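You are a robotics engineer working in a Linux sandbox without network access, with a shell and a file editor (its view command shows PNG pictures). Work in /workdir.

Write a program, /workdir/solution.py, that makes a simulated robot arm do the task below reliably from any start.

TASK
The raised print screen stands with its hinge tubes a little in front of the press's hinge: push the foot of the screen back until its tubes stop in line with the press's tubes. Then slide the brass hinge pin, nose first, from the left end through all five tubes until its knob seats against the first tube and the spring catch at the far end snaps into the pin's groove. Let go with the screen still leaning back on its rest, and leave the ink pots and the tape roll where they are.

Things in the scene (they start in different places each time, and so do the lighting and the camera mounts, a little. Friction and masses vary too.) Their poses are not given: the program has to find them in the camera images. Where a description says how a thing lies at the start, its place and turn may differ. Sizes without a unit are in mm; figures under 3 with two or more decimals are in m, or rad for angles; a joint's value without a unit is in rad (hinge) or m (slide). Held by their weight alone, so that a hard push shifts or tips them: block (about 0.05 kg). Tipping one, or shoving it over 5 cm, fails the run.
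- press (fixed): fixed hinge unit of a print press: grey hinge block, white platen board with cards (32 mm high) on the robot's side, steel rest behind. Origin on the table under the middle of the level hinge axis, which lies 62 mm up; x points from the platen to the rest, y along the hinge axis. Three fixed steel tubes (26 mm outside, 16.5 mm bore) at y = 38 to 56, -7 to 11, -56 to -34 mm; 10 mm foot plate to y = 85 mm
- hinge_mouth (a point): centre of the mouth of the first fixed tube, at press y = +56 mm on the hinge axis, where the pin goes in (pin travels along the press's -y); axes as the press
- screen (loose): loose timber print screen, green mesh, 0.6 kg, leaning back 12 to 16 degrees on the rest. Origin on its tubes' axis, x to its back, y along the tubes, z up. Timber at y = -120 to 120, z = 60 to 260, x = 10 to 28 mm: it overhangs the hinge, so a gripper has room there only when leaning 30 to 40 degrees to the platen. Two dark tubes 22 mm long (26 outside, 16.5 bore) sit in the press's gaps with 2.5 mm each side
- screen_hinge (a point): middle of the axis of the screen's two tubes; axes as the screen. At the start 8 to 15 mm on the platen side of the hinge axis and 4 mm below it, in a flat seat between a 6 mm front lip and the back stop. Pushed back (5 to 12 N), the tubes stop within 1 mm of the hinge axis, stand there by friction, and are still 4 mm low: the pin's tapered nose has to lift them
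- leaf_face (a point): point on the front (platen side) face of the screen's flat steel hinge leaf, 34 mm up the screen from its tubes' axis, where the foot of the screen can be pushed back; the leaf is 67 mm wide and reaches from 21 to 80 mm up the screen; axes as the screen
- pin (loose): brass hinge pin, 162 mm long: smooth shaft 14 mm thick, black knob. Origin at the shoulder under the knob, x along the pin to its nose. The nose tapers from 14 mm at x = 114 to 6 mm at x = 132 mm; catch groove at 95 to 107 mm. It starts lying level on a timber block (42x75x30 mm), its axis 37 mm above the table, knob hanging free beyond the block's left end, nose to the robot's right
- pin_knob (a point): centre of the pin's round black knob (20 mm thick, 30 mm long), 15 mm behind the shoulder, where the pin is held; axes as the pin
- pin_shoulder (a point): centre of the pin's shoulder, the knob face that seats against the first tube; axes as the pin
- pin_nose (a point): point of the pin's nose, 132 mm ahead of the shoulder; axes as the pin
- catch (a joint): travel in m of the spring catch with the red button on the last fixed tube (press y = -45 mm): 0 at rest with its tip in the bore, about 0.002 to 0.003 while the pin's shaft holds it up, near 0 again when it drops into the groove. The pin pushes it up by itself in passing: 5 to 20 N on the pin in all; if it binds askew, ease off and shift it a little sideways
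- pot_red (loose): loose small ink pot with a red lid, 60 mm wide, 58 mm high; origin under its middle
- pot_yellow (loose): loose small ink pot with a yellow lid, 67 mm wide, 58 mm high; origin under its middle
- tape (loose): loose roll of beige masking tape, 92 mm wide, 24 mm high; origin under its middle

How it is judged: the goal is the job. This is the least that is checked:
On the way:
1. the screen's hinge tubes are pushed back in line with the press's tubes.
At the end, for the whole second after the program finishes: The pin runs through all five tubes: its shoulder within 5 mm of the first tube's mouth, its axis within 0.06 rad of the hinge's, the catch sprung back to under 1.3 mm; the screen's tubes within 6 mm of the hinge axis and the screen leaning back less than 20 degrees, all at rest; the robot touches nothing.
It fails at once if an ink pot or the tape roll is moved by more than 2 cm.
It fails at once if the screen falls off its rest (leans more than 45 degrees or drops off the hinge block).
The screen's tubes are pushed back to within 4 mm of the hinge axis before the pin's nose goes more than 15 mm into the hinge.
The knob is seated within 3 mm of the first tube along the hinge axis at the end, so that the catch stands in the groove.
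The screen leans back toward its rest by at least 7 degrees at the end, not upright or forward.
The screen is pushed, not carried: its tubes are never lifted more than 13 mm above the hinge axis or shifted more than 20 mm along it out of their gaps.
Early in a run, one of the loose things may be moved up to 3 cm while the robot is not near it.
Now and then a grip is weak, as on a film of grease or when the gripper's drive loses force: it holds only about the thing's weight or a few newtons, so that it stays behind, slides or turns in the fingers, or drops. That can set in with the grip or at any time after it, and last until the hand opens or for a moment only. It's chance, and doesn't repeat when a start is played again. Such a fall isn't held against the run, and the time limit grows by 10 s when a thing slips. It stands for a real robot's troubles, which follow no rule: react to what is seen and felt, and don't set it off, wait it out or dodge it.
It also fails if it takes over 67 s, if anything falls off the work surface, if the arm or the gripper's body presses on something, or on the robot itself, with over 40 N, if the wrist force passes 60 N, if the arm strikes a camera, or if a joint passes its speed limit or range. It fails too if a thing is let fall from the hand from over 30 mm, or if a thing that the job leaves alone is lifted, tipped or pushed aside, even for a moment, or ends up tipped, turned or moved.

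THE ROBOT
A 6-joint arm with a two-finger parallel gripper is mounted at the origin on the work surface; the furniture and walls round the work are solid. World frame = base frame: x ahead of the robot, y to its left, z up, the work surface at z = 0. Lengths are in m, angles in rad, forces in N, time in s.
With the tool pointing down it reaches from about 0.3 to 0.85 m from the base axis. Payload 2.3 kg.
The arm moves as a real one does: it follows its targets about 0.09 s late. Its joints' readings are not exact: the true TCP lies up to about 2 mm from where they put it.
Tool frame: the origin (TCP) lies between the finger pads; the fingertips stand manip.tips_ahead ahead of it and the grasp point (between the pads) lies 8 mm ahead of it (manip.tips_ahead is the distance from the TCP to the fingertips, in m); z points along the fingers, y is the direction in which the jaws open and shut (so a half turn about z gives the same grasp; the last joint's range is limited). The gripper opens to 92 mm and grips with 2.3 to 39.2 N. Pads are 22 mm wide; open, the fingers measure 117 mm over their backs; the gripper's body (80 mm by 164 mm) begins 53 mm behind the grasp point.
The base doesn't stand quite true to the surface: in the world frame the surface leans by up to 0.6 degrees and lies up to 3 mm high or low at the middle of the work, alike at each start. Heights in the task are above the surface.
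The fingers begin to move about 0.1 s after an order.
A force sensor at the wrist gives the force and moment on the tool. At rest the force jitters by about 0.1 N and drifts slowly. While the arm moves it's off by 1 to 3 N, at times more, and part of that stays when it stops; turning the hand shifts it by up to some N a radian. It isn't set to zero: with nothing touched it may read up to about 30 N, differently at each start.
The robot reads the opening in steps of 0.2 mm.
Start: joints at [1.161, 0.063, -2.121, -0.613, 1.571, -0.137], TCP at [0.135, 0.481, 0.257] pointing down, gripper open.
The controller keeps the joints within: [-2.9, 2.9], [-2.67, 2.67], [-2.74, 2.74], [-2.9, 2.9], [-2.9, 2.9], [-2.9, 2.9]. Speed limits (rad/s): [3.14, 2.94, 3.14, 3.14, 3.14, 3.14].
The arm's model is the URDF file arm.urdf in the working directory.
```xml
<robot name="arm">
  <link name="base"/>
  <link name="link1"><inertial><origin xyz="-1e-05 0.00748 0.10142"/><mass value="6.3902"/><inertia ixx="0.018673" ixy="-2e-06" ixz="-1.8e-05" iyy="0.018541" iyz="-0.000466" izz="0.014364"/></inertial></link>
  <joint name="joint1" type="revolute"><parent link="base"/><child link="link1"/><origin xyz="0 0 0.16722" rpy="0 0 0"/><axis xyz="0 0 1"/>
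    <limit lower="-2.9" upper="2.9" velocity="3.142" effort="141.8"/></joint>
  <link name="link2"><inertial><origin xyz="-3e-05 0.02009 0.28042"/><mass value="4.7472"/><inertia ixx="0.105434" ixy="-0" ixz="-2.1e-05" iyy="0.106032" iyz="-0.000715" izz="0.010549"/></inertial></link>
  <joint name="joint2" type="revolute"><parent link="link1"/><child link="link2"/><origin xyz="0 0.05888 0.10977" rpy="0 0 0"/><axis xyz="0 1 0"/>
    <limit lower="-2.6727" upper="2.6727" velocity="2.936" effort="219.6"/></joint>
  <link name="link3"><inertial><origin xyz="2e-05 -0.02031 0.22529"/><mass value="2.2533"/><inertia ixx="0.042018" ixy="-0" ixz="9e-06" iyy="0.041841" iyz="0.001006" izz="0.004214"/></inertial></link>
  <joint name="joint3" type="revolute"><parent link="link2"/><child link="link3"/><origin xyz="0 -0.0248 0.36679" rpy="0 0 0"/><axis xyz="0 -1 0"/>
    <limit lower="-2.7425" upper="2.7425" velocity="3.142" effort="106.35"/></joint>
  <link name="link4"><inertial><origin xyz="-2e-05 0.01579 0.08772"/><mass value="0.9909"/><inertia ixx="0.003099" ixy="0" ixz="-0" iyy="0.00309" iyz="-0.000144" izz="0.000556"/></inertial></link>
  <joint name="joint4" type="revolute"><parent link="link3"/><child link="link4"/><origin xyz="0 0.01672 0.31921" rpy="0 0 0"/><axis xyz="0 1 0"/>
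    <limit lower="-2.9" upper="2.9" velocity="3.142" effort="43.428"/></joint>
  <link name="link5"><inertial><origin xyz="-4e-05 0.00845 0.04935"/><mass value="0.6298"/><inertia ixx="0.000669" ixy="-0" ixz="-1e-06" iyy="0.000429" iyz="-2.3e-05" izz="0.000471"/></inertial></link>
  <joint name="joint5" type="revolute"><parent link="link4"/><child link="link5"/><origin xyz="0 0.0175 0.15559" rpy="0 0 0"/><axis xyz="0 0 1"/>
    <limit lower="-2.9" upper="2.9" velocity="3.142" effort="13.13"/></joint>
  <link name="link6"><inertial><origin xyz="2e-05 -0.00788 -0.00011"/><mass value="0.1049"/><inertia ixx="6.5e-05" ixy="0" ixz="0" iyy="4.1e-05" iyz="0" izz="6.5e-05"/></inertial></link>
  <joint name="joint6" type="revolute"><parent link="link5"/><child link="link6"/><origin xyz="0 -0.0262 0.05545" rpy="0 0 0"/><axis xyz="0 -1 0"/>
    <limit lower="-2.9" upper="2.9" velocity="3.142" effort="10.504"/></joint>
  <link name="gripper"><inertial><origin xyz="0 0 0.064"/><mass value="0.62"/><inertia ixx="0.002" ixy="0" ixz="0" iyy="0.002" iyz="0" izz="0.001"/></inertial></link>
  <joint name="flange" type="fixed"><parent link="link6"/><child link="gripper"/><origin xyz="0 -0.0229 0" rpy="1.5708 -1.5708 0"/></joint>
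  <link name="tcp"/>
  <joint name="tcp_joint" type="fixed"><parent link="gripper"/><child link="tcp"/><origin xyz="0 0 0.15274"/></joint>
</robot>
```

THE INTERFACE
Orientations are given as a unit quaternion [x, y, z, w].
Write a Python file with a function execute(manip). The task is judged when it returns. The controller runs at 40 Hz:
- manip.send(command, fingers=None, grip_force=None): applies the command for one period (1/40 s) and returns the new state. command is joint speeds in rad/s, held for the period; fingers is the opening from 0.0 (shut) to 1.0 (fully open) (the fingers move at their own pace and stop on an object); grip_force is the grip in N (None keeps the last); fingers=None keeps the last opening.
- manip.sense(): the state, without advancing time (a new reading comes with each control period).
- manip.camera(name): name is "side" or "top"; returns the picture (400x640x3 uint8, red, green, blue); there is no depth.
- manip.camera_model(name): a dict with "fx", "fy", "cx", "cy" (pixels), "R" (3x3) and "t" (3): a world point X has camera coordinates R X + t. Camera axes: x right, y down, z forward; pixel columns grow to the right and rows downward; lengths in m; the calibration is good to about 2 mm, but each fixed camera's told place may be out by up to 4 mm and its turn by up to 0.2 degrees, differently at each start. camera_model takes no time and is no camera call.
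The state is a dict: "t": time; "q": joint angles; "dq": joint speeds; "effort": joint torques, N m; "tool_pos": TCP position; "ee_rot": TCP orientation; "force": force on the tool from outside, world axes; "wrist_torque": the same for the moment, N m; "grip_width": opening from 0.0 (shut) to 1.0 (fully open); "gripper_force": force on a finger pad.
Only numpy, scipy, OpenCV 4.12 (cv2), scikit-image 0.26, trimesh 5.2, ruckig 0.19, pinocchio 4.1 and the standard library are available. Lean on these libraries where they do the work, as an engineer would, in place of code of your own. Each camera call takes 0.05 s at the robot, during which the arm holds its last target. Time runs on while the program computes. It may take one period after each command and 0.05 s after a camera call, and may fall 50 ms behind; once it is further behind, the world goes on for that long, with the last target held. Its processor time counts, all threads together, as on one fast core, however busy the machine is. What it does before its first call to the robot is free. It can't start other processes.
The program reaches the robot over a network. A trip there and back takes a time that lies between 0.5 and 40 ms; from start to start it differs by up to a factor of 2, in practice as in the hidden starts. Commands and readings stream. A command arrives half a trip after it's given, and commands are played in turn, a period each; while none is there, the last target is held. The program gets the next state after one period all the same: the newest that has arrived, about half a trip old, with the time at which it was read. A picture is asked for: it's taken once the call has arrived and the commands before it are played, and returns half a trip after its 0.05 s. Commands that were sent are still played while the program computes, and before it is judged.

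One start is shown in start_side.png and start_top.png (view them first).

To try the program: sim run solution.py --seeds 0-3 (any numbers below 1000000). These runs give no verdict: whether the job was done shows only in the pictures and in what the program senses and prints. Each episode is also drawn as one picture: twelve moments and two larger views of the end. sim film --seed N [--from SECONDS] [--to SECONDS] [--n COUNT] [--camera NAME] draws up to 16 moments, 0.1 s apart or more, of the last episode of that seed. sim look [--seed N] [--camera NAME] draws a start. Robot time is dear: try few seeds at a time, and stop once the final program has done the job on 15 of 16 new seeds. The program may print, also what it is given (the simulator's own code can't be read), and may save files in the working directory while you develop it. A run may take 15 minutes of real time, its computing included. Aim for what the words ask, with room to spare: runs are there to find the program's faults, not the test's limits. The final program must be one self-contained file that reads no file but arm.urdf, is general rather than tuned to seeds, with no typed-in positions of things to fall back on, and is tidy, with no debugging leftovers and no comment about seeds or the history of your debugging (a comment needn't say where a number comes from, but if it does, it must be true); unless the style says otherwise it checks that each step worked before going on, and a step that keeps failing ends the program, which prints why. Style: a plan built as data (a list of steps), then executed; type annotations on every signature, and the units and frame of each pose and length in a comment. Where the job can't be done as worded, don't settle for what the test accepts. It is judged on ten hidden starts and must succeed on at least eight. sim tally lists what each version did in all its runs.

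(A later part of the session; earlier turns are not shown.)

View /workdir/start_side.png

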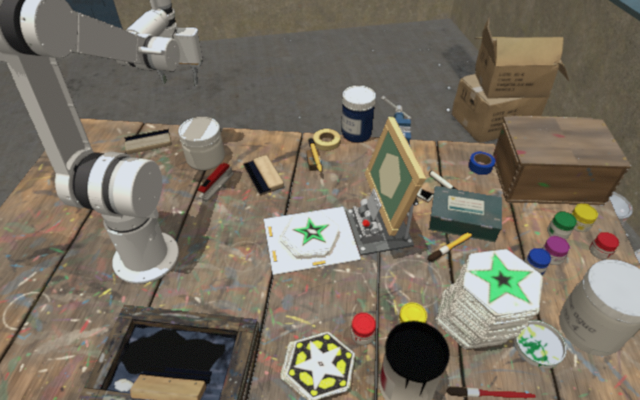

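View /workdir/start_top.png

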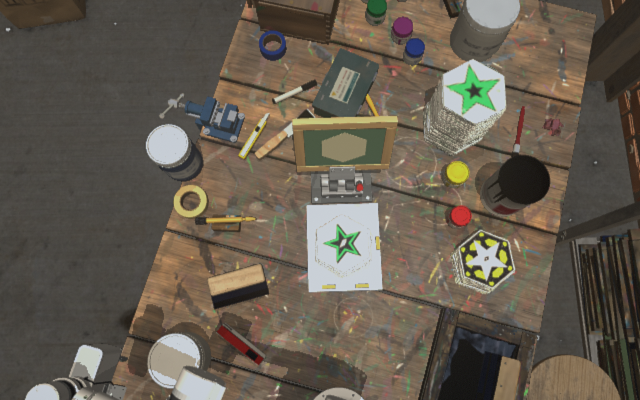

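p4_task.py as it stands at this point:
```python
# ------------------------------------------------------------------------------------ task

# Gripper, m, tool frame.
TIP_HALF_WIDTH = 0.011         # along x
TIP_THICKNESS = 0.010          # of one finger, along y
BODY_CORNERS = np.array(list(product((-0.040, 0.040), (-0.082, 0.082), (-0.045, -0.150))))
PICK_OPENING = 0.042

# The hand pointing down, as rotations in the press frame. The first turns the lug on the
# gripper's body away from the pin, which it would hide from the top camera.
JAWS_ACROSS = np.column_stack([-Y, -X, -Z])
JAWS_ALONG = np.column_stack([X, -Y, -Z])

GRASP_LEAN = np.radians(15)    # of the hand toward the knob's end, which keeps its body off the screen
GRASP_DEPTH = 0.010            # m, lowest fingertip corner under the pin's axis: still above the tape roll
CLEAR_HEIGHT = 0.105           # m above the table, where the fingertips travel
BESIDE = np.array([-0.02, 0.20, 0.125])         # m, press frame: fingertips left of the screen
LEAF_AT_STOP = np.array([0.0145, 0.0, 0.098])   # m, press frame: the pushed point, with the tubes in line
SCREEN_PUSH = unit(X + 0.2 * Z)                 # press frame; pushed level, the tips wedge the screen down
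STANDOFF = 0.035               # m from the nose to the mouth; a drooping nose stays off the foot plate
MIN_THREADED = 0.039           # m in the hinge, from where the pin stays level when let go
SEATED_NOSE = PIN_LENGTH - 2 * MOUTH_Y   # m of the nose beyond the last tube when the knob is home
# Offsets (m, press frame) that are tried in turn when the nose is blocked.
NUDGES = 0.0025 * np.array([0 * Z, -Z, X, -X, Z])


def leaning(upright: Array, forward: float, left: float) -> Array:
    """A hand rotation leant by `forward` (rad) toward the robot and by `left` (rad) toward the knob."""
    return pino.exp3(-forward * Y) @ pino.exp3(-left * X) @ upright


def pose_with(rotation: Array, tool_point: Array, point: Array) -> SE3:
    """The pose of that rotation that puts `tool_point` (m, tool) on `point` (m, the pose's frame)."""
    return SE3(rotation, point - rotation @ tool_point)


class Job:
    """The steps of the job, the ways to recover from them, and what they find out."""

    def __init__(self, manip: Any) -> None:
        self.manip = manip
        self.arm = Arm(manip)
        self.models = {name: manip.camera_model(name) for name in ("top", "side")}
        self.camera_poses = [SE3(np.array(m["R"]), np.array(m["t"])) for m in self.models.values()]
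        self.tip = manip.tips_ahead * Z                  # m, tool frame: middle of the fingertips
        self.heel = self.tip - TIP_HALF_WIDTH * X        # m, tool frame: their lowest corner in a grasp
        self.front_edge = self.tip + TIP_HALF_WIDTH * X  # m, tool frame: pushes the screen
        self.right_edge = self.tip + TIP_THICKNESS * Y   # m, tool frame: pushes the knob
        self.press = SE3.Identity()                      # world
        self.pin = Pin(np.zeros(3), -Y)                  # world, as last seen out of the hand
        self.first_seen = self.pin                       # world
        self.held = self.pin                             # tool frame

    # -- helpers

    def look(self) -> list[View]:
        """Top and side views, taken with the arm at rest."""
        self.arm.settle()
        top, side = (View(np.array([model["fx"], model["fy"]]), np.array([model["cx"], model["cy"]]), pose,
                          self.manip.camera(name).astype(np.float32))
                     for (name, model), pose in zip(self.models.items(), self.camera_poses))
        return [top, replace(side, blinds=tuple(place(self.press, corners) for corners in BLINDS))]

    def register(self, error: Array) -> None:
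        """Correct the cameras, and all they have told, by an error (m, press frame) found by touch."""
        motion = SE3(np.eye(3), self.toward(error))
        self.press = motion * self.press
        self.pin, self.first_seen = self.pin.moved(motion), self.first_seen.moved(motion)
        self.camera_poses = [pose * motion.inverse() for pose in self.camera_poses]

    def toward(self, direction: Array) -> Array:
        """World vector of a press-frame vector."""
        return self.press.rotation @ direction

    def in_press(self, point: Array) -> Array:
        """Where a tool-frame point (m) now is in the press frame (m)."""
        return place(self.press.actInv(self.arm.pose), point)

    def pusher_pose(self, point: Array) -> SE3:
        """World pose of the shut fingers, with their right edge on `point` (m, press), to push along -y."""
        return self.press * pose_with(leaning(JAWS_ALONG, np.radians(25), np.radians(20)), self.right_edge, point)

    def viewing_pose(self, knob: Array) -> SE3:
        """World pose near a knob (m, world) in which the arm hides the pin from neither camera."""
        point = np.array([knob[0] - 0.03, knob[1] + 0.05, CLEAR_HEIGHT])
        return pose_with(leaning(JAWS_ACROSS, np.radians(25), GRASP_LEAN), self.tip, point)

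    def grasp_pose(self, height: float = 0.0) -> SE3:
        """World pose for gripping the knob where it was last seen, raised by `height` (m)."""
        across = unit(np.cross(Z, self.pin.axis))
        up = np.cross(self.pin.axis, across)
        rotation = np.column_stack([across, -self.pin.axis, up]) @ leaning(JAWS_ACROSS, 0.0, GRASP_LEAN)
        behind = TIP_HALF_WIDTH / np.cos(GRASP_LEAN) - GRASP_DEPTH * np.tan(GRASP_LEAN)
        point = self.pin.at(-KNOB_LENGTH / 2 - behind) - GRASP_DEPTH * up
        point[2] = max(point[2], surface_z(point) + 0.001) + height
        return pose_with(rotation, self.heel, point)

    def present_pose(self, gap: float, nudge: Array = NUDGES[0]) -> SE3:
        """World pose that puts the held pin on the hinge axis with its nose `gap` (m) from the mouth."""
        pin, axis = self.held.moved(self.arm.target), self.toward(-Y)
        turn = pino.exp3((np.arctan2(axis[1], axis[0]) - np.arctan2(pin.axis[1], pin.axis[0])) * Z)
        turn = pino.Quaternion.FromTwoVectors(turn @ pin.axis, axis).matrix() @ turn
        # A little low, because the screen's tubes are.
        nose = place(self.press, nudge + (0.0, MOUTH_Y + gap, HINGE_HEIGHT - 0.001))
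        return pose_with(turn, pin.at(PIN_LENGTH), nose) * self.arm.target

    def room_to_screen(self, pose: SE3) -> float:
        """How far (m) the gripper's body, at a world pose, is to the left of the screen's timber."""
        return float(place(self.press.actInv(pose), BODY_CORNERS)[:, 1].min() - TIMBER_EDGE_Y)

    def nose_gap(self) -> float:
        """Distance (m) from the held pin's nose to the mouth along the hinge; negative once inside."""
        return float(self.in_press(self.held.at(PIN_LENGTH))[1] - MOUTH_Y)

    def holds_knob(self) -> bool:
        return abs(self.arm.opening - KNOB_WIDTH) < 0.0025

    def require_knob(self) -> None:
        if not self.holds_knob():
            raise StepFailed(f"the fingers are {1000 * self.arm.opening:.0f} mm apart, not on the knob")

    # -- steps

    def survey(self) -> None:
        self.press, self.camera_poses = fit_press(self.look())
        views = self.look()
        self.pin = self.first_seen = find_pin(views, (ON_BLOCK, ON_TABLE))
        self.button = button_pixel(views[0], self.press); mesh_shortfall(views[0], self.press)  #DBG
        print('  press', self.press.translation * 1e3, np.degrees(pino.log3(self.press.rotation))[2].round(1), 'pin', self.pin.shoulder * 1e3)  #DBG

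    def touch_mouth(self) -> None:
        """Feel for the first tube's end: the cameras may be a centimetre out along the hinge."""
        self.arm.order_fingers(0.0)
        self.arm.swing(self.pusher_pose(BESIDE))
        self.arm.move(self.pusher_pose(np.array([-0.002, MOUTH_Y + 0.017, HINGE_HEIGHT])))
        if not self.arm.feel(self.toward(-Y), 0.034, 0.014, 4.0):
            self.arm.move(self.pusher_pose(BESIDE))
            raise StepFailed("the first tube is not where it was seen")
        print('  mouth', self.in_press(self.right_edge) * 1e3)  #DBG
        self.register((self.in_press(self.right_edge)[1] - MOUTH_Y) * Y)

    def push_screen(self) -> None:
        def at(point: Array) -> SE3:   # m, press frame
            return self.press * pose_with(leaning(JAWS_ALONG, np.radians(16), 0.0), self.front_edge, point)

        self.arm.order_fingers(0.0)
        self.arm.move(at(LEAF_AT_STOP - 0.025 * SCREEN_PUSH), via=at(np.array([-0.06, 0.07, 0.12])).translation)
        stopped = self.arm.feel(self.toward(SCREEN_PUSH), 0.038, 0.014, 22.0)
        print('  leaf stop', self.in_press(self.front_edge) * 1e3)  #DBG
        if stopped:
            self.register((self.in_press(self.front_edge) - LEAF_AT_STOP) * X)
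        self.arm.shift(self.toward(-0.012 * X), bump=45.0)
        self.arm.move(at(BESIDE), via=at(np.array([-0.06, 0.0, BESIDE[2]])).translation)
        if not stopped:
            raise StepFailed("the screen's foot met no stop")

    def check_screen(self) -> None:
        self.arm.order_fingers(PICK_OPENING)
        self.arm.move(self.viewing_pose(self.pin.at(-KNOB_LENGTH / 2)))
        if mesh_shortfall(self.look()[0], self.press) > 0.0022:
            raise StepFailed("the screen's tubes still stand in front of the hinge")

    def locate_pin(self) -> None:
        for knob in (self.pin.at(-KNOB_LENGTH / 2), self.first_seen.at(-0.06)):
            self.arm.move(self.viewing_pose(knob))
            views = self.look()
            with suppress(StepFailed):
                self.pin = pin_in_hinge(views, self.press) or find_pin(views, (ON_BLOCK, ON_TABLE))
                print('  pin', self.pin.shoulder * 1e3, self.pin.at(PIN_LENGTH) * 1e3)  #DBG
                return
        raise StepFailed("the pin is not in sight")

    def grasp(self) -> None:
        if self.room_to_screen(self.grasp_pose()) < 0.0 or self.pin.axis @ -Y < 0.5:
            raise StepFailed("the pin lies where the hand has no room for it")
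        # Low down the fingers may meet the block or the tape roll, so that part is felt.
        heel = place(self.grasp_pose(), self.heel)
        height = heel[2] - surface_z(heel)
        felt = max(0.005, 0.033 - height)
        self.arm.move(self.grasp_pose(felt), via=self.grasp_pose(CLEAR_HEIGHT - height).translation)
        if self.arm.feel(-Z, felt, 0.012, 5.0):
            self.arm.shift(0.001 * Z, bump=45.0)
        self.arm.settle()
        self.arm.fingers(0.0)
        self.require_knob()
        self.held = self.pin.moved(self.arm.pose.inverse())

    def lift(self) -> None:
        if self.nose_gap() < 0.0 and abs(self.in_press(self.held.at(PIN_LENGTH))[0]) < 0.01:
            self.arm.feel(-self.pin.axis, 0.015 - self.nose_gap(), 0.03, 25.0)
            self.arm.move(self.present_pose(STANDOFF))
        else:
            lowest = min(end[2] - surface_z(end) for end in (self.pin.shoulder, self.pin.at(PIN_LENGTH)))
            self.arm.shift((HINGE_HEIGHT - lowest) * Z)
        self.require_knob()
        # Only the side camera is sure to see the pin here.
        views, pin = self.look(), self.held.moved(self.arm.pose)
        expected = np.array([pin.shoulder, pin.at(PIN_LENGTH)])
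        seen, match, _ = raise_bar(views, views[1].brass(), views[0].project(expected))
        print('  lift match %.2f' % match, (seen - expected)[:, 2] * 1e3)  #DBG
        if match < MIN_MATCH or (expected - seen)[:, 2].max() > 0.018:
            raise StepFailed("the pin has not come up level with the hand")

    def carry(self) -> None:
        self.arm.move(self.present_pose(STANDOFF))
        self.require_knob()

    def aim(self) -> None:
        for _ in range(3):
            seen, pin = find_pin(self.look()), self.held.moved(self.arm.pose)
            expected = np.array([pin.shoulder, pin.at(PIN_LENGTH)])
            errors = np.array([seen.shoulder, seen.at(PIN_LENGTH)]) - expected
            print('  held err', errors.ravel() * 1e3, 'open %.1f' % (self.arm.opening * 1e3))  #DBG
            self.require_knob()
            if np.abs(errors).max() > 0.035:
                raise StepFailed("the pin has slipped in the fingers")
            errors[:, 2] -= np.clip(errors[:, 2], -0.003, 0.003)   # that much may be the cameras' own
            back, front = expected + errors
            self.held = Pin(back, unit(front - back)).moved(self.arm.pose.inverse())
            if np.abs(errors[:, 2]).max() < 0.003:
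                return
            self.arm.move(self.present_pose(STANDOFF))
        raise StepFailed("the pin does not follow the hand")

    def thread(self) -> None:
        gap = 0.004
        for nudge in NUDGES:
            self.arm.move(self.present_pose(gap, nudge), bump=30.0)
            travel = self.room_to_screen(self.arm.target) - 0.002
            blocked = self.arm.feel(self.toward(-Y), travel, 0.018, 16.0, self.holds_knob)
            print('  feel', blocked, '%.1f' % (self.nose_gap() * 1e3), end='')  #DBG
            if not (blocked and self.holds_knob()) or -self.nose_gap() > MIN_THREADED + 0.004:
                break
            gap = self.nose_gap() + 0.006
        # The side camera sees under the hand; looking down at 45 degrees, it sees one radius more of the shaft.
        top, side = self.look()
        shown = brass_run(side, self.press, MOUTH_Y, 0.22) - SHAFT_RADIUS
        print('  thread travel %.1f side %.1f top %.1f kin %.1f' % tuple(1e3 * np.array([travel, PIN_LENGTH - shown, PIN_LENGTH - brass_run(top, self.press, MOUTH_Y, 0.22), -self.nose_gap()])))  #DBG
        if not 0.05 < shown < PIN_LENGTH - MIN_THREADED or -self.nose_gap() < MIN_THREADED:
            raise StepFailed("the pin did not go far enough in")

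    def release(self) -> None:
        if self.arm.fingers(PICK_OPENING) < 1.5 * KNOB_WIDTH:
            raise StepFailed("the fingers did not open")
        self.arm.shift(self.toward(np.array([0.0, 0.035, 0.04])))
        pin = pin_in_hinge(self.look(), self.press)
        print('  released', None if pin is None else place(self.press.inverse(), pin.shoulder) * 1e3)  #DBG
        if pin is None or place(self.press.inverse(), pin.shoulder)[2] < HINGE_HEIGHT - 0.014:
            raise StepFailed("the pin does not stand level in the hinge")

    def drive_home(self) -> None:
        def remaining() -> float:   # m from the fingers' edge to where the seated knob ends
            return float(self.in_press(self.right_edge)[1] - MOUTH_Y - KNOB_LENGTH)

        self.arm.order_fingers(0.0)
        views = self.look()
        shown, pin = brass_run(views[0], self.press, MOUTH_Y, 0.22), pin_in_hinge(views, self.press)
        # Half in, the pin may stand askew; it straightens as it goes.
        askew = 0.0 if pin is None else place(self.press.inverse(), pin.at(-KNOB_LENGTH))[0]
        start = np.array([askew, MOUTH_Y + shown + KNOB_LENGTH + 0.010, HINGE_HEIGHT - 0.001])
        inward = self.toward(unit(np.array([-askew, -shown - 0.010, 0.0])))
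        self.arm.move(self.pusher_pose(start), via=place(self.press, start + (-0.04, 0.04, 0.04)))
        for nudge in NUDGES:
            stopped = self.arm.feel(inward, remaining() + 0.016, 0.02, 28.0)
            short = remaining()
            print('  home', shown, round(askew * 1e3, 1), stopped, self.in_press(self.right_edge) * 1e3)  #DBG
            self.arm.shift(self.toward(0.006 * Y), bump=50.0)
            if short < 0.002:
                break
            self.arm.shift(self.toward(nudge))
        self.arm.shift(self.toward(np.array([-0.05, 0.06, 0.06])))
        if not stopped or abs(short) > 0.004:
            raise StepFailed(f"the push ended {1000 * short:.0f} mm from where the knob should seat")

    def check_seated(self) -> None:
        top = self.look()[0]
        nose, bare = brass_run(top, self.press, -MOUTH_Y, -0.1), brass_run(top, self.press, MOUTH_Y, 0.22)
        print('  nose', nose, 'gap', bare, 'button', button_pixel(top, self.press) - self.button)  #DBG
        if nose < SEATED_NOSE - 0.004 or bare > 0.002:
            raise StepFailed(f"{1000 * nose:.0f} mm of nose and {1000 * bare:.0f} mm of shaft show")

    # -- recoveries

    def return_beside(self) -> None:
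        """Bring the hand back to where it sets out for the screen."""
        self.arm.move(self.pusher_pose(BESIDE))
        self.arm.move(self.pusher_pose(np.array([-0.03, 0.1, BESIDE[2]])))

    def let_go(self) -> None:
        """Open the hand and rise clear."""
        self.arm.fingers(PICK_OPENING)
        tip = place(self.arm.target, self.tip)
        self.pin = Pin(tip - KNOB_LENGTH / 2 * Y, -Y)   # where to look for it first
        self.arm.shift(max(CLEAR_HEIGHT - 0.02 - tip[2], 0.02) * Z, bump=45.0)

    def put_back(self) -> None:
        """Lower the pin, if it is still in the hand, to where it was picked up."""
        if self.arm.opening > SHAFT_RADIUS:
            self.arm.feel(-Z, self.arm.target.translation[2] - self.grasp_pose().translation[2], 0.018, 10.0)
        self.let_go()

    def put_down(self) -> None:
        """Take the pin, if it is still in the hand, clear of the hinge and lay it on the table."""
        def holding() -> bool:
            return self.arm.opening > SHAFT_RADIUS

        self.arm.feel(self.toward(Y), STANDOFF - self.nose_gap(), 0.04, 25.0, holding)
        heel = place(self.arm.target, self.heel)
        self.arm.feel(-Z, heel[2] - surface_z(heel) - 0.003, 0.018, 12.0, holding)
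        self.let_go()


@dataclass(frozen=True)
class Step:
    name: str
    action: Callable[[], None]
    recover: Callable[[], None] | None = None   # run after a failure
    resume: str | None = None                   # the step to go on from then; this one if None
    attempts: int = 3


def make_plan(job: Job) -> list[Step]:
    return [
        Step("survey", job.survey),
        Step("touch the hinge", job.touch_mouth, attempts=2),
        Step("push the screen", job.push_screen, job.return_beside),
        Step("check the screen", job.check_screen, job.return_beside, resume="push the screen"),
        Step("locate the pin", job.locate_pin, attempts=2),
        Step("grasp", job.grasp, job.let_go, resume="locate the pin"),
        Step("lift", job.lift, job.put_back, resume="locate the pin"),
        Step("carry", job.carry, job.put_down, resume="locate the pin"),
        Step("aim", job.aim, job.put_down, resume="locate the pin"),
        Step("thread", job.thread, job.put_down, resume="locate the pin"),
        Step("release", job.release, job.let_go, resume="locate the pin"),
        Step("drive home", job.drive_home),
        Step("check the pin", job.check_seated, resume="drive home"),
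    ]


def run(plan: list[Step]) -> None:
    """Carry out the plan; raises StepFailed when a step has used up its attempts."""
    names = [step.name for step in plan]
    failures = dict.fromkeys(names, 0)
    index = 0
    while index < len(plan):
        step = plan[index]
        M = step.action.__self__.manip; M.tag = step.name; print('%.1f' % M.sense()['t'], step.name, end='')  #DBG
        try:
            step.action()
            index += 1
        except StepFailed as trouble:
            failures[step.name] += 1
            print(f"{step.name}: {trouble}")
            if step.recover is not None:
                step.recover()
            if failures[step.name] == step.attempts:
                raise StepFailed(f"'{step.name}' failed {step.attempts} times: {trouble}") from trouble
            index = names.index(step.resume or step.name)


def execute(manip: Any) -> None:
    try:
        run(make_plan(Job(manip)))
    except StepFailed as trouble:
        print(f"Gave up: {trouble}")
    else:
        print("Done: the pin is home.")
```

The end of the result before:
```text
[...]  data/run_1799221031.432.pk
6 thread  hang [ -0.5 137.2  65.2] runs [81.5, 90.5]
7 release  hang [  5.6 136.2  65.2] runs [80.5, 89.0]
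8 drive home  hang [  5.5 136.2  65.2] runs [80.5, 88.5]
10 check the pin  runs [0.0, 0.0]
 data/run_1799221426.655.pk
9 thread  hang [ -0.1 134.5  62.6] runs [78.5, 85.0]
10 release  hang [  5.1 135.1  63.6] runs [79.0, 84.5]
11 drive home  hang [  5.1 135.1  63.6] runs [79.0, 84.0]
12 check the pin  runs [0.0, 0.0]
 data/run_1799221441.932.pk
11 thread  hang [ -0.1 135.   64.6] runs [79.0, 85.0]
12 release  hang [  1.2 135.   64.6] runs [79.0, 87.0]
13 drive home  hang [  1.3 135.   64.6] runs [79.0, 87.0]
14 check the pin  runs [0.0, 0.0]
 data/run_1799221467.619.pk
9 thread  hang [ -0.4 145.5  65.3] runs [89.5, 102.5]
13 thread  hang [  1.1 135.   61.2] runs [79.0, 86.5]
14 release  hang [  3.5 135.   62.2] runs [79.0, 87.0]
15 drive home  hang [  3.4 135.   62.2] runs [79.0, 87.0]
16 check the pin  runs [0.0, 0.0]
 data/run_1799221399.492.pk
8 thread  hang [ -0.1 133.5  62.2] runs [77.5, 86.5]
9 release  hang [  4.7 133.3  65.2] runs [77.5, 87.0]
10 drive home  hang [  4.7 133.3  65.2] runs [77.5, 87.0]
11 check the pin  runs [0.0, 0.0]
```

```bash
cd /workdir; cat > build.sh <<'E'
cat p1_head.py p2_vision.py p3_arm.py p4_task.py | grep -v '#DBG' | sed 's/top, side = self.look()$/side = self.look()[1]/' > solution.py
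E
sh build.sh; cat solution.py; awk 'length>120' solution.py | wc -l
```

```text
"""Hinge a print screen: push its foot back, thread the hinge pin, and drive the pin home.

The gripper's body is too wide to pass the screen's timber with the pin in hand, so the pin goes
in in two stages: held by its knob for about half its length, then pushed by the shut fingertips.

Units: m, rad, s, N, and px for pictures. Frames:
  world  the robot's base frame.
  press  origin on the table under the middle of the hinge axis; x from the platen to the rest,
         y along the axis to the left, z up. The pin travels along -y.
  tool   origin at the TCP; z along the fingers, y the way the jaws open.
"""
from __future__ import annotations

from contextlib import suppress
from dataclasses import dataclass, replace
from itertools import product
from typing import Any, Callable

import cv2
import numpy as np
import pinocchio as pino
from pinocchio import SE3
from scipy.ndimage import map_coordinates
from scipy.optimize import least_squares
from scipy.special import expit

Array = np.ndarray
X, Y, Z = np.eye(3)

# Work surface in the world frame, measured by touch: z = SURFACE @ (1, x, y), m.
SURFACE = np.array([0.0000, 0.0005, -0.0070])

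# Press, m, press frame.
HINGE_HEIGHT = 0.062
MOUTH_Y = 0.056                                  # the far end of the hinge is at -MOUTH_Y
PLATEN_CENTRE = np.array([-0.170, 0.0, 0.008])   # of its top face
PLATEN_CORNERS = np.array([[-1, -1, 0], [1, -1, 0], [1, 1, 0], [-1, 1, 0]]) * (0.120, 0.100, 0.0)
BUTTON = np.array([-0.0248, -0.0450, 0.0877])    # middle of the catch's red button, at rest
TIMBER_EDGE_Y = 0.1225                           # the screen's left edge, with its sideways play
MESH_FOOT = np.array([0.0300, 0.07, 0.140])      # the green mesh's lower edge, left, with the tubes in line
# Corners of what hides the table behind it from the side camera: the hinge block and the screen.
BLINDS = (np.array(list(product((-0.036, 0.022), (-MOUTH_Y, MOUTH_Y), (0.010, 0.076)))),
          np.array([(x, y, z) for y in (-TIMBER_EDGE_Y, TIMBER_EDGE_Y)
                    for x, z in ((0.018, 0.115), (0.042, 0.112), (0.055, 0.315), (0.085, 0.312))]))

# Pin, m, along its axis from the shoulder to the nose.
PIN_LENGTH = 0.132
SHAFT_RADIUS = 0.007
KNOB_LENGTH = 0.030
KNOB_WIDTH = 0.020
ON_BLOCK = (0.037, 0.037)                        # heights of shoulder and nose above the table
ON_TABLE = (0.010, 0.0065)
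# Convex pieces of the brass shaft, each as rings of (station, radius).
PIN_PIECES = (((0.0, SHAFT_RADIUS), (0.095, SHAFT_RADIUS)),
              ((0.090, 0.0047), (0.112, 0.0047)),
              ((0.107, SHAFT_RADIUS), (0.114, SHAFT_RADIUS), (PIN_LENGTH, 0.003)))


class StepFailed(Exception):
    """A step did not do what it should; the message says why."""


def unit(vector: Array) -> Array:
    return vector / np.linalg.norm(vector)


def surface_z(point: Array) -> float:
    """Height (m, world) of the work surface under a world point (m)."""
    return float(SURFACE @ (1.0, point[0], point[1]))


def on_surface(x: float, y: float, yaw: float) -> SE3:
    """World pose of a frame that stands on the surface at (x, y) m, turned by yaw (rad)."""
    tilt = pino.exp3(np.array([SURFACE[2], -SURFACE[1], 0.0]))
    return SE3(tilt @ pino.exp3(yaw * Z), np.array([x, y, surface_z(np.array([x, y]))]))


def place(frame: SE3, points: Array) -> Array:
    """Points (..., 3; m) given in a frame, expressed in that frame's parent."""
    return np.asarray(points) @ frame.rotation.T + frame.translation


# ---------------------------------------------------------------------------------- vision

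@dataclass(frozen=True)
class View:
    """A picture with the pinhole model of the camera that took it."""
    focal: Array      # px
    centre: Array     # px
    pose: SE3         # world in the camera's frame, m
    rgb: Array        # float picture, 0 to 255
    blinds: tuple[Array, ...] = ()   # corners (m, world) of convex things that may hide the pin

    def project(self, points: Array) -> Array:
        """Pixels (..., 2) of world points (..., 3; m)."""
        local = place(self.pose, points)
        return self.focal * local[..., :2] / local[..., 2:] + self.centre

    def lift(self, pixels: Array, z: float | Array) -> Array:
        """World points (m) at world height z (m) that are seen at the pixels."""
        eye = self.pose.inverse()
        flat = (pixels - self.centre) / self.focal
        rays = np.concatenate([flat, np.ones_like(flat[..., :1])], -1) @ eye.rotation.T
        return eye.translation + rays * ((z - eye.translation[2]) / rays[..., 2])[..., None]

    def brass(self) -> Array:
        """How yellow each pixel is, whatever the light: 0 table, 0.8 pin, NaN behind a blind."""
        red, green, blue = (plane * (100.0 / plane.mean()) for plane in cv2.split(self.rgb))
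        yellow = 3.4 * (np.minimum(red, green) - blue) / (green + blue + 25.0)
        for corners in self.blinds:
            cv2.fillConvexPoly(yellow, cv2.convexHull(np.round(self.project(corners)).astype(np.int32)), np.nan)
        return yellow

    def redness(self) -> Array:
        """How red each pixel is, whatever the light: under 0.2 for timber, over 0.5 for red paint."""
        red, green, blue = cv2.split(self.rgb)
        return (red - np.maximum(green, blue)) / (red + 40.0)


@dataclass(frozen=True)
class Pin:
    """Pose of the pin, world frame."""
    shoulder: Array   # m
    axis: Array       # unit vector toward the nose

    def at(self, station: float) -> Array:
        """World point (m) on the axis, `station` m ahead of the shoulder."""
        return self.shoulder + station * self.axis

    def moved(self, motion: SE3) -> Pin:
        return Pin(place(motion, self.shoulder), motion.rotation @ self.axis)


def sample(picture: Array, pixels: Array) -> Array:
    """Interpolated values of a one-channel picture at pixels (..., 2)."""
    return map_coordinates(picture, [pixels[..., 1], pixels[..., 0]], order=1, mode="nearest")


def brass_share(brass: Array, pixels: Array) -> Array:
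    """Mean yellowness of rows of pixels (..., n, 2), over those that are not behind a blind."""
    values = np.clip(sample(brass, pixels), 0.0, 0.9)
    return np.nansum(values, axis=-1) / np.maximum(np.isfinite(values).sum(axis=-1), 1)


def platen_outline(view: View, press: SE3) -> tuple[Array, Array]:
    """Pixels (4, n, 2) along the edges of the platen's top face, and the edges' outward normals (4, 2)."""
    corners = view.project(place(press, PLATEN_CENTRE + PLATEN_CORNERS))
    sides = np.roll(corners, -1, axis=0) - corners
    outward = sides[:, ::-1] * (-1, 1) / np.linalg.norm(sides, axis=1, keepdims=True)
    return corners[:, None] + np.linspace(0.1, 0.9, 24)[:, None] * sides[:, None], outward


def rough_press(view: View) -> Array:
    """Press (x m, y m, yaw rad; world): the small red spot that has the white platen before it."""
    spots = cv2.connectedComponentsWithStats((view.redness() > 0.3).astype(np.uint8))
    pale = np.log(view.rgb.min(axis=2) + 10.0)
    best, best_contrast = None, 0.25
    for area, pixel in zip(spots[2][:, cv2.CC_STAT_AREA], spots[3]):
        if not 20 < area < 130:
            continue
        button = view.lift(pixel, BUTTON[2])
        for yaw in np.radians(np.arange(-30.0, 30.1, 1.0)):
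            guess = np.append((button - pino.exp3(yaw * Z) @ BUTTON)[:2], yaw)
            points, outward = platen_outline(view, on_surface(*guess))
            inner, outer = (sample(pale, points + step * outward[:, None]) for step in (-1.5, 1.5))
            contrast = np.clip(inner - outer, -0.7, 0.7).mean()
            if contrast > best_contrast:
                best, best_contrast = guess, contrast
    if best is None:
        raise StepFailed("the press is not in sight")
    return best


def platen_edges(view: View, press: SE3) -> tuple[Array, Array]:
    """Pixels (4, n, 2) on the platen's edges, sought near `press`, and each edge's doubt (px)."""
    starts, outward = platen_outline(view, press)
    steps = np.arange(-6.0, 6.01, 0.25)
    lines = starts[:, :, None] + steps[:, None] * outward[:, None, None]
    fall = -np.gradient(sample(view.rgb.min(axis=2), lines), axis=2)
    near = np.abs(steps - steps[fall.mean(axis=1).argmax(axis=1)][:, None, None]) < 2.5
    weight = np.clip(fall - 0.3 * (fall * near).max(axis=2, keepdims=True), 1e-6, None) * near
    # Where the board's side face shows, the light decides whether its top or its foot is the edge.
    feet = platen_outline(view, press * SE3(np.eye(3), -PLATEN_CENTRE[2] * Z))[0]
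    face = np.clip(np.sum((feet - starts).mean(axis=1) * outward, axis=1), 0.0, None)
    return starts + (weight @ steps / weight.sum(axis=2))[..., None] * outward[:, None], 0.5 + 3.0 * face


def button_pixel(view: View, press: SE3) -> Array:
    """Middle (px) of the catch's red button."""
    reach = np.arange(-9, 10)
    pixels = np.stack(np.meshgrid(reach, reach), -1) + np.round(view.project(place(press, BUTTON)))
    redness = sample(view.rgb[..., 0] - view.rgb[..., 1:].max(axis=2), pixels)
    if redness.max() < 40:
        raise StepFailed("the catch's red button is not in sight")
    weight = np.clip(redness / redness.max() - 0.25, 0.0, 0.3)
    return np.tensordot(weight, pixels, 2) / weight.sum()


def fit_press(views: list[View]) -> tuple[SE3, list[SE3]]:
    """World pose of the press, and camera poses trimmed so that both views agree on it."""
    guess = rough_press(views[0])
    edges = [platen_edges(view, on_surface(*guess)) for view in views]
    buttons = [button_pixel(view, on_surface(*guess)) for view in views]
    # Expected errors of each camera: its told place (m) and turn (rad), and its blurring of white (px).
    spread = np.array([0.002] * 3 + [np.radians(0.1)] * 3 + [0.2])

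    def trims(params: Array) -> Array:
        return params[3:].reshape(-1, len(spread)) * spread

    def trimmed(params: Array) -> list[View]:
        return [replace(view, pose=pino.exp6(trim[:6]) * view.pose) for view, trim in zip(views, trims(params))]

    def residuals(params: Array) -> Array:
        press, parts = on_surface(*params[:3]), [params[3:]]
        for view, blur, (edge, doubt), button in zip(trimmed(params), trims(params)[:, 6], edges, buttons):
            points, outward = platen_outline(view, press)
            parts.append(((np.einsum("enk,ek->en", edge - points, outward) - blur) / doubt[:, None]).ravel())
            parts.append((view.project(place(press, BUTTON)) - button) / 0.2)
        return np.concatenate(parts)

    start = np.append(guess, np.zeros(len(spread) * len(views)))
    fit = least_squares(residuals, start, loss="soft_l1", f_scale=1.5, x_scale="jac", ftol=1e-5)
    if np.median(np.abs(fit.fun)) > 1.0:
        raise StepFailed("the two cameras do not agree on the press")
    return on_surface(*fit.x[:3]), [view.pose for view in trimmed(fit.x)]


TURN = np.linspace(0.0, 2 * np.pi, 24, endpoint=False)
CIRCLE = np.column_stack([np.cos(TURN), np.sin(TURN)])
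MIN_MATCH = 0.4   # of the side view to a bar, for it to be the pin; a clear view gives about 0.7


def outside_pin(view: View, pin: Pin, pixels: Array) -> Array:
    """Signed distance (px) of pixels (n, 2) from the outline of the brass shaft."""
    across = unit(np.cross(pin.axis, Z))
    ring = CIRCLE @ np.array([across, np.cross(pin.axis, across)])
    along = unit(view.project(pin.at(PIN_LENGTH)) - view.project(pin.shoulder))
    normals = CIRCLE @ np.array([along, along[::-1] * (-1, 1)])
    heights = pixels @ normals.T
    distances = []
    for piece in PIN_PIECES:
        rim = view.project(np.vstack([pin.at(station) + radius * ring for station, radius in piece]))
        distances.append((heights - (rim @ normals.T).max(axis=0)).max(axis=1))
    return np.min(distances, axis=0)


def fit_pin(views: list[View], brass: list[Array], guess: Pin, trust: float) -> tuple[Pin, float]:
    """Fit the shaft's outline to both views. Returns the pin and its misfit in the top view.

    `trust` (m) is how far the heights of the guess's ends are expected to be out.
    """
    across = unit(np.cross(guess.axis, Z))
    sway = np.array([across, np.cross(guess.axis, across)])
    patches = []
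    for view, picture in zip(views, brass):
        ends = view.project(np.array([guess.shoulder, guess.at(PIN_LENGTH)]))
        low, high = np.floor(ends.min(axis=0)) - 8, ends.max(axis=0) + 8
        pixels = np.mgrid[low[0]:high[0], low[1]:high[1]].reshape(2, -1).T
        pixels = pixels[(outside_pin(view, guess, pixels) < 3.0) & np.isfinite(sample(picture, pixels))]
        seen = sample(picture, pixels)
        level = max(np.percentile(seen, 85), 0.5)
        patches.append((view, pixels, np.clip((seen / level - 0.25) / 0.65, 0.0, 1.0)))

    def posed(params: Array) -> Pin:   # params in mm: the shoulder's shift, then the nose's sway
        return Pin(guess.shoulder + 1e-3 * params[:3],
                   unit(PIN_LENGTH * guess.axis + 1e-3 * params[3:] @ sway))

    def residuals(params: Array) -> Array:
        pin = posed(params)
        parts = [expit(-outside_pin(view, pin, pixels) / 0.35) - seen for view, pixels, seen in patches]
        rise = [pin.at(station)[2] - guess.at(station)[2] for station in (0.0, PIN_LENGTH)]
        return np.concatenate(parts + [0.3 * np.array(rise) / trust])

    fit = least_squares(residuals, np.zeros(5), loss="soft_l1", f_scale=0.3, x_scale=3.0,
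                        ftol=1e-4, max_nfev=15)
    return posed(fit.x), float(np.sqrt(np.mean(fit.fun[:len(patches[0][1])] ** 2)))


def shaft_bars(view: View, mask: Array) -> list[Array]:
    """End pixels (2, 2), left end first, of every bar in a mask that could be the pin's shaft."""
    mask = cv2.morphologyEx(mask.astype(np.uint8), cv2.MORPH_CLOSE, np.ones((3, 3), np.uint8))
    bars = []
    for contour in cv2.findContours(mask, cv2.RETR_EXTERNAL, cv2.CHAIN_APPROX_NONE)[0]:
        centre, size, degrees = cv2.minAreaRect(contour)
        turn = np.radians(degrees + (0 if size[0] > size[1] else 90))
        half = (max(size) + 0.5) / 2 * np.array([np.cos(turn), np.sin(turn)])
        ends = np.array([centre - half, centre + half])
        span = np.subtract(*view.lift(ends, ON_BLOCK[0]))
        length = np.linalg.norm(span)
        if 0.6 < length / PIN_LENGTH < 1.2 and 0.006 < length * min(size) / (max(size) + 0.5) < 0.024:
            bars.append(ends if span[1] > 0 else ends[::-1])
    return bars


def raise_bar(views: list[View], side_brass: Array, bar: Array,
              rests: tuple[tuple[float, float], ...] = ()) -> tuple[Array, float, bool]:
    """Give a bar (2, 2; px) of the top view the heights that best match the side view.

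    `rests` lists heights (m above the table) of shoulder and nose in which the pin may be lying;
    one that matches is preferred and taken as exact, for height is what the cameras tell worst.
    Returns the ends (2, 3; m, world), the match, and whether they are such a rest.
    """
    ground = np.array([surface_z(end) for end in views[0].lift(bar, ON_BLOCK[0])])
< truncated lines 304-609 >
....array([model["fx"], model["fy"]]), np.array([model["cx"], model["cy"]]), pose,
                          self.manip.camera(name).astype(np.float32))
                     for (name, model), pose in zip(self.models.items(), self.camera_poses))
        return [top, replace(side, blinds=tuple(place(self.press, corners) for corners in BLINDS))]

    def register(self, error: Array) -> None:
        """Correct the cameras, and all they have told, by an error (m, press frame) found by touch."""
        motion = SE3(np.eye(3), self.toward(error))
        self.press = motion * self.press
        self.pin, self.first_seen = self.pin.moved(motion), self.first_seen.moved(motion)
        self.camera_poses = [pose * motion.inverse() for pose in self.camera_poses]

    def toward(self, direction: Array) -> Array:
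        """World vector of a press-frame vector."""
        return self.press.rotation @ direction

    def in_press(self, point: Array) -> Array:
        """Where a tool-frame point (m) now is in the press frame (m)."""
        return place(self.press.actInv(self.arm.pose), point)

    def pusher_pose(self, point: Array) -> SE3:
        """World pose of the shut fingers, with their right edge on `point` (m, press), to push along -y."""
        return self.press * pose_with(leaning(JAWS_ALONG, np.radians(25), np.radians(20)), self.right_edge, point)

    def viewing_pose(self, knob: Array) -> SE3:
        """World pose near a knob (m, world) in which the arm hides the pin from neither camera."""
        point = np.array([knob[0] - 0.03, knob[1] + 0.05, CLEAR_HEIGHT])
        return pose_with(leaning(JAWS_ACROSS, np.radians(25), GRASP_LEAN), self.tip, point)

    def grasp_pose(self, height: float = 0.0) -> SE3:
        """World pose for gripping the knob where it was last seen, raised by `height` (m)."""
        across = unit(np.cross(Z, self.pin.axis))
        up = np.cross(self.pin.axis, across)
        rotation = np.column_stack([across, -self.pin.axis, up]) @ leaning(JAWS_ACROSS, 0.0, GRASP_LEAN)
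        behind = TIP_HALF_WIDTH / np.cos(GRASP_LEAN) - GRASP_DEPTH * np.tan(GRASP_LEAN)
        point = self.pin.at(-KNOB_LENGTH / 2 - behind) - GRASP_DEPTH * up
        point[2] = max(point[2], surface_z(point) + 0.001) + height
        return pose_with(rotation, self.heel, point)

    def present_pose(self, gap: float, nudge: Array = NUDGES[0]) -> SE3:
        """World pose that puts the held pin on the hinge axis with its nose `gap` (m) from the mouth."""
        pin, axis = self.held.moved(self.arm.target), self.toward(-Y)
        turn = pino.exp3((np.arctan2(axis[1], axis[0]) - np.arctan2(pin.axis[1], pin.axis[0])) * Z)
        turn = pino.Quaternion.FromTwoVectors(turn @ pin.axis, axis).matrix() @ turn
        # A little low, because the screen's tubes are.
        nose = place(self.press, nudge + (0.0, MOUTH_Y + gap, HINGE_HEIGHT - 0.001))
        return pose_with(turn, pin.at(PIN_LENGTH), nose) * self.arm.target

    def room_to_screen(self, pose: SE3) -> float:
        """How far (m) the gripper's body, at a world pose, is to the left of the screen's timber."""
        return float(place(self.press.actInv(pose), BODY_CORNERS)[:, 1].min() - TIMBER_EDGE_Y)

    def nose_gap(self) -> float:
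        """Distance (m) from the held pin's nose to the mouth along the hinge; negative once inside."""
        return float(self.in_press(self.held.at(PIN_LENGTH))[1] - MOUTH_Y)

    def holds_knob(self) -> bool:
        return abs(self.arm.opening - KNOB_WIDTH) < 0.0025

    def require_knob(self) -> None:
        if not self.holds_knob():
            raise StepFailed(f"the fingers are {1000 * self.arm.opening:.0f} mm apart, not on the knob")

    # -- steps

    def survey(self) -> None:
        self.press, self.camera_poses = fit_press(self.look())
        views = self.look()
        self.pin = self.first_seen = find_pin(views, (ON_BLOCK, ON_TABLE))

    def touch_mouth(self) -> None:
        """Feel for the first tube's end: the cameras may be a centimetre out along the hinge."""
        self.arm.order_fingers(0.0)
        self.arm.swing(self.pusher_pose(BESIDE))
        self.arm.move(self.pusher_pose(np.array([-0.002, MOUTH_Y + 0.017, HINGE_HEIGHT])))
        if not self.arm.feel(self.toward(-Y), 0.034, 0.014, 4.0):
            self.arm.move(self.pusher_pose(BESIDE))
            raise StepFailed("the first tube is not where it was seen")
        self.register((self.in_press(self.right_edge)[1] - MOUTH_Y) * Y)

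    def push_screen(self) -> None:
        def at(point: Array) -> SE3:   # m, press frame
            return self.press * pose_with(leaning(JAWS_ALONG, np.radians(16), 0.0), self.front_edge, point)

        self.arm.order_fingers(0.0)
        self.arm.move(at(LEAF_AT_STOP - 0.025 * SCREEN_PUSH), via=at(np.array([-0.06, 0.07, 0.12])).translation)
        stopped = self.arm.feel(self.toward(SCREEN_PUSH), 0.038, 0.014, 22.0)
        if stopped:
            self.register((self.in_press(self.front_edge) - LEAF_AT_STOP) * X)
        self.arm.shift(self.toward(-0.012 * X), bump=45.0)
        self.arm.move(at(BESIDE), via=at(np.array([-0.06, 0.0, BESIDE[2]])).translation)
        if not stopped:
            raise StepFailed("the screen's foot met no stop")

    def check_screen(self) -> None:
        self.arm.order_fingers(PICK_OPENING)
        self.arm.move(self.viewing_pose(self.pin.at(-KNOB_LENGTH / 2)))
        if mesh_shortfall(self.look()[0], self.press) > 0.0022:
            raise StepFailed("the screen's tubes still stand in front of the hinge")

    def locate_pin(self) -> None:
        for knob in (self.pin.at(-KNOB_LENGTH / 2), self.first_seen.at(-0.06)):
            self.arm.move(self.viewing_pose(knob))
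            views = self.look()
            with suppress(StepFailed):
                self.pin = pin_in_hinge(views, self.press) or find_pin(views, (ON_BLOCK, ON_TABLE))
                return
        raise StepFailed("the pin is not in sight")

    def grasp(self) -> None:
        if self.room_to_screen(self.grasp_pose()) < 0.0 or self.pin.axis @ -Y < 0.5:
            raise StepFailed("the pin lies where the hand has no room for it")
        # Low down the fingers may meet the block or the tape roll, so that part is felt.
        heel = place(self.grasp_pose(), self.heel)
        height = heel[2] - surface_z(heel)
        felt = max(0.005, 0.033 - height)
        self.arm.move(self.grasp_pose(felt), via=self.grasp_pose(CLEAR_HEIGHT - height).translation)
        if self.arm.feel(-Z, felt, 0.012, 5.0):
            self.arm.shift(0.001 * Z, bump=45.0)
        self.arm.settle()
        self.arm.fingers(0.0)
        self.require_knob()
        self.held = self.pin.moved(self.arm.pose.inverse())

    def lift(self) -> None:
        if self.nose_gap() < 0.0 and abs(self.in_press(self.held.at(PIN_LENGTH))[0]) < 0.01:
            self.arm.feel(-self.pin.axis, 0.015 - self.nose_gap(), 0.03, 25.0)
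            self.arm.move(self.present_pose(STANDOFF))
        else:
            lowest = min(end[2] - surface_z(end) for end in (self.pin.shoulder, self.pin.at(PIN_LENGTH)))
            self.arm.shift((HINGE_HEIGHT - lowest) * Z)
        self.require_knob()
        # Only the side camera is sure to see the pin here.
        views, pin = self.look(), self.held.moved(self.arm.pose)
        expected = np.array([pin.shoulder, pin.at(PIN_LENGTH)])
        seen, match, _ = raise_bar(views, views[1].brass(), views[0].project(expected))
        if match < MIN_MATCH or (expected - seen)[:, 2].max() > 0.018:
            raise StepFailed("the pin has not come up level with the hand")

    def carry(self) -> None:
        self.arm.move(self.present_pose(STANDOFF))
        self.require_knob()

    def aim(self) -> None:
        for _ in range(3):
            seen, pin = find_pin(self.look()), self.held.moved(self.arm.pose)
            expected = np.array([pin.shoulder, pin.at(PIN_LENGTH)])
            errors = np.array([seen.shoulder, seen.at(PIN_LENGTH)]) - expected
            self.require_knob()
            if np.abs(errors).max() > 0.035:
                raise StepFailed("the pin has slipped in the fingers")
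            errors[:, 2] -= np.clip(errors[:, 2], -0.003, 0.003)   # that much may be the cameras' own
            back, front = expected + errors
            self.held = Pin(back, unit(front - back)).moved(self.arm.pose.inverse())
            if np.abs(errors[:, 2]).max() < 0.003:
                return
            self.arm.move(self.present_pose(STANDOFF))
        raise StepFailed("the pin does not follow the hand")

    def thread(self) -> None:
        gap = 0.004
        for nudge in NUDGES:
            self.arm.move(self.present_pose(gap, nudge), bump=30.0)
            travel = self.room_to_screen(self.arm.target) - 0.002
            blocked = self.arm.feel(self.toward(-Y), travel, 0.018, 16.0, self.holds_knob)
            if not (blocked and self.holds_knob()) or -self.nose_gap() > MIN_THREADED + 0.004:
                break
            gap = self.nose_gap() + 0.006
        # The side camera sees under the hand; looking down at 45 degrees, it sees one radius more of the shaft.
        side = self.look()[1]
        shown = brass_run(side, self.press, MOUTH_Y, 0.22) - SHAFT_RADIUS
        if not 0.05 < shown < PIN_LENGTH - MIN_THREADED or -self.nose_gap() < MIN_THREADED:
            raise StepFailed("the pin did not go far enough in")

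    def release(self) -> None:
        if self.arm.fingers(PICK_OPENING) < 1.5 * KNOB_WIDTH:
            raise StepFailed("the fingers did not open")
        self.arm.shift(self.toward(np.array([0.0, 0.035, 0.04])))
        pin = pin_in_hinge(self.look(), self.press)
        if pin is None or place(self.press.inverse(), pin.shoulder)[2] < HINGE_HEIGHT - 0.014:
            raise StepFailed("the pin does not stand level in the hinge")

    def drive_home(self) -> None:
        def remaining() -> float:   # m from the fingers' edge to where the seated knob ends
            return float(self.in_press(self.right_edge)[1] - MOUTH_Y - KNOB_LENGTH)

        self.arm.order_fingers(0.0)
        views = self.look()
        shown, pin = brass_run(views[0], self.press, MOUTH_Y, 0.22), pin_in_hinge(views, self.press)
        # Half in, the pin may stand askew; it straightens as it goes.
        askew = 0.0 if pin is None else place(self.press.inverse(), pin.at(-KNOB_LENGTH))[0]
        start = np.array([askew, MOUTH_Y + shown + KNOB_LENGTH + 0.010, HINGE_HEIGHT - 0.001])
        inward = self.toward(unit(np.array([-askew, -shown - 0.010, 0.0])))
        self.arm.move(self.pusher_pose(start), via=place(self.press, start + (-0.04, 0.04, 0.04)))
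        for nudge in NUDGES:
            stopped = self.arm.feel(inward, remaining() + 0.016, 0.02, 28.0)
            short = remaining()
            self.arm.shift(self.toward(0.006 * Y), bump=50.0)
            if short < 0.002:
                break
            self.arm.shift(self.toward(nudge))
        self.arm.shift(self.toward(np.array([-0.05, 0.06, 0.06])))
        if not stopped or abs(short) > 0.004:
            raise StepFailed(f"the push ended {1000 * short:.0f} mm from where the knob should seat")

    def check_seated(self) -> None:
        top = self.look()[0]
        nose, bare = brass_run(top, self.press, -MOUTH_Y, -0.1), brass_run(top, self.press, MOUTH_Y, 0.22)
        if nose < SEATED_NOSE - 0.004 or bare > 0.002:
            raise StepFailed(f"{1000 * nose:.0f} mm of nose and {1000 * bare:.0f} mm of shaft show")

    # -- recoveries

    def return_beside(self) -> None:
        """Bring the hand back to where it sets out for the screen."""
        self.arm.move(self.pusher_pose(BESIDE))
        self.arm.move(self.pusher_pose(np.array([-0.03, 0.1, BESIDE[2]])))

    def let_go(self) -> None:
        """Open the hand and rise clear."""
        self.arm.fingers(PICK_OPENING)
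        tip = place(self.arm.target, self.tip)
        self.pin = Pin(tip - KNOB_LENGTH / 2 * Y, -Y)   # where to look for it first
        self.arm.shift(max(CLEAR_HEIGHT - 0.02 - tip[2], 0.02) * Z, bump=45.0)

    def put_back(self) -> None:
        """Lower the pin, if it is still in the hand, to where it was picked up."""
        if self.arm.opening > SHAFT_RADIUS:
            self.arm.feel(-Z, self.arm.target.translation[2] - self.grasp_pose().translation[2], 0.018, 10.0)
        self.let_go()

    def put_down(self) -> None:
        """Take the pin, if it is still in the hand, clear of the hinge and lay it on the table."""
        def holding() -> bool:
            return self.arm.opening > SHAFT_RADIUS

        self.arm.feel(self.toward(Y), STANDOFF - self.nose_gap(), 0.04, 25.0, holding)
        heel = place(self.arm.target, self.heel)
        self.arm.feel(-Z, heel[2] - surface_z(heel) - 0.003, 0.018, 12.0, holding)
        self.let_go()


@dataclass(frozen=True)
class Step:
    name: str
    action: Callable[[], None]
    recover: Callable[[], None] | None = None   # run after a failure
    resume: str | None = None                   # the step to go on from then; this one if None
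    attempts: int = 3


def make_plan(job: Job) -> list[Step]:
    return [
        Step("survey", job.survey),
        Step("touch the hinge", job.touch_mouth, attempts=2),
        Step("push the screen", job.push_screen, job.return_beside),
        Step("check the screen", job.check_screen, job.return_beside, resume="push the screen"),
        Step("locate the pin", job.locate_pin, attempts=2),
        Step("grasp", job.grasp, job.let_go, resume="locate the pin"),
        Step("lift", job.lift, job.put_back, resume="locate the pin"),
        Step("carry", job.carry, job.put_down, resume="locate the pin"),
        Step("aim", job.aim, job.put_down, resume="locate the pin"),
        Step("thread", job.thread, job.put_down, resume="locate the pin"),
        Step("release", job.release, job.let_go, resume="locate the pin"),
        Step("drive home", job.drive_home),
        Step("check the pin", job.check_seated, resume="drive home"),
    ]


def run(plan: list[Step]) -> None:
    """Carry out the plan; raises StepFailed when a step has used up its attempts."""
    names = [step.name for step in plan]
    failures = dict.fromkeys(names, 0)
    index = 0
    while index < len(plan):
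        step = plan[index]
        try:
            step.action()
            index += 1
        except StepFailed as trouble:
            failures[step.name] += 1
            print(f"{step.name}: {trouble}")
            if step.recover is not None:
                step.recover()
            if failures[step.name] == step.attempts:
                raise StepFailed(f"'{step.name}' failed {step.attempts} times: {trouble}") from trouble
            index = names.index(step.resume or step.name)


def execute(manip: Any) -> None:
    try:
        run(make_plan(Job(manip)))
    except StepFailed as trouble:
        print(f"Gave up: {trouble}")
    else:
        print("Done: the pin is home.")
0
```

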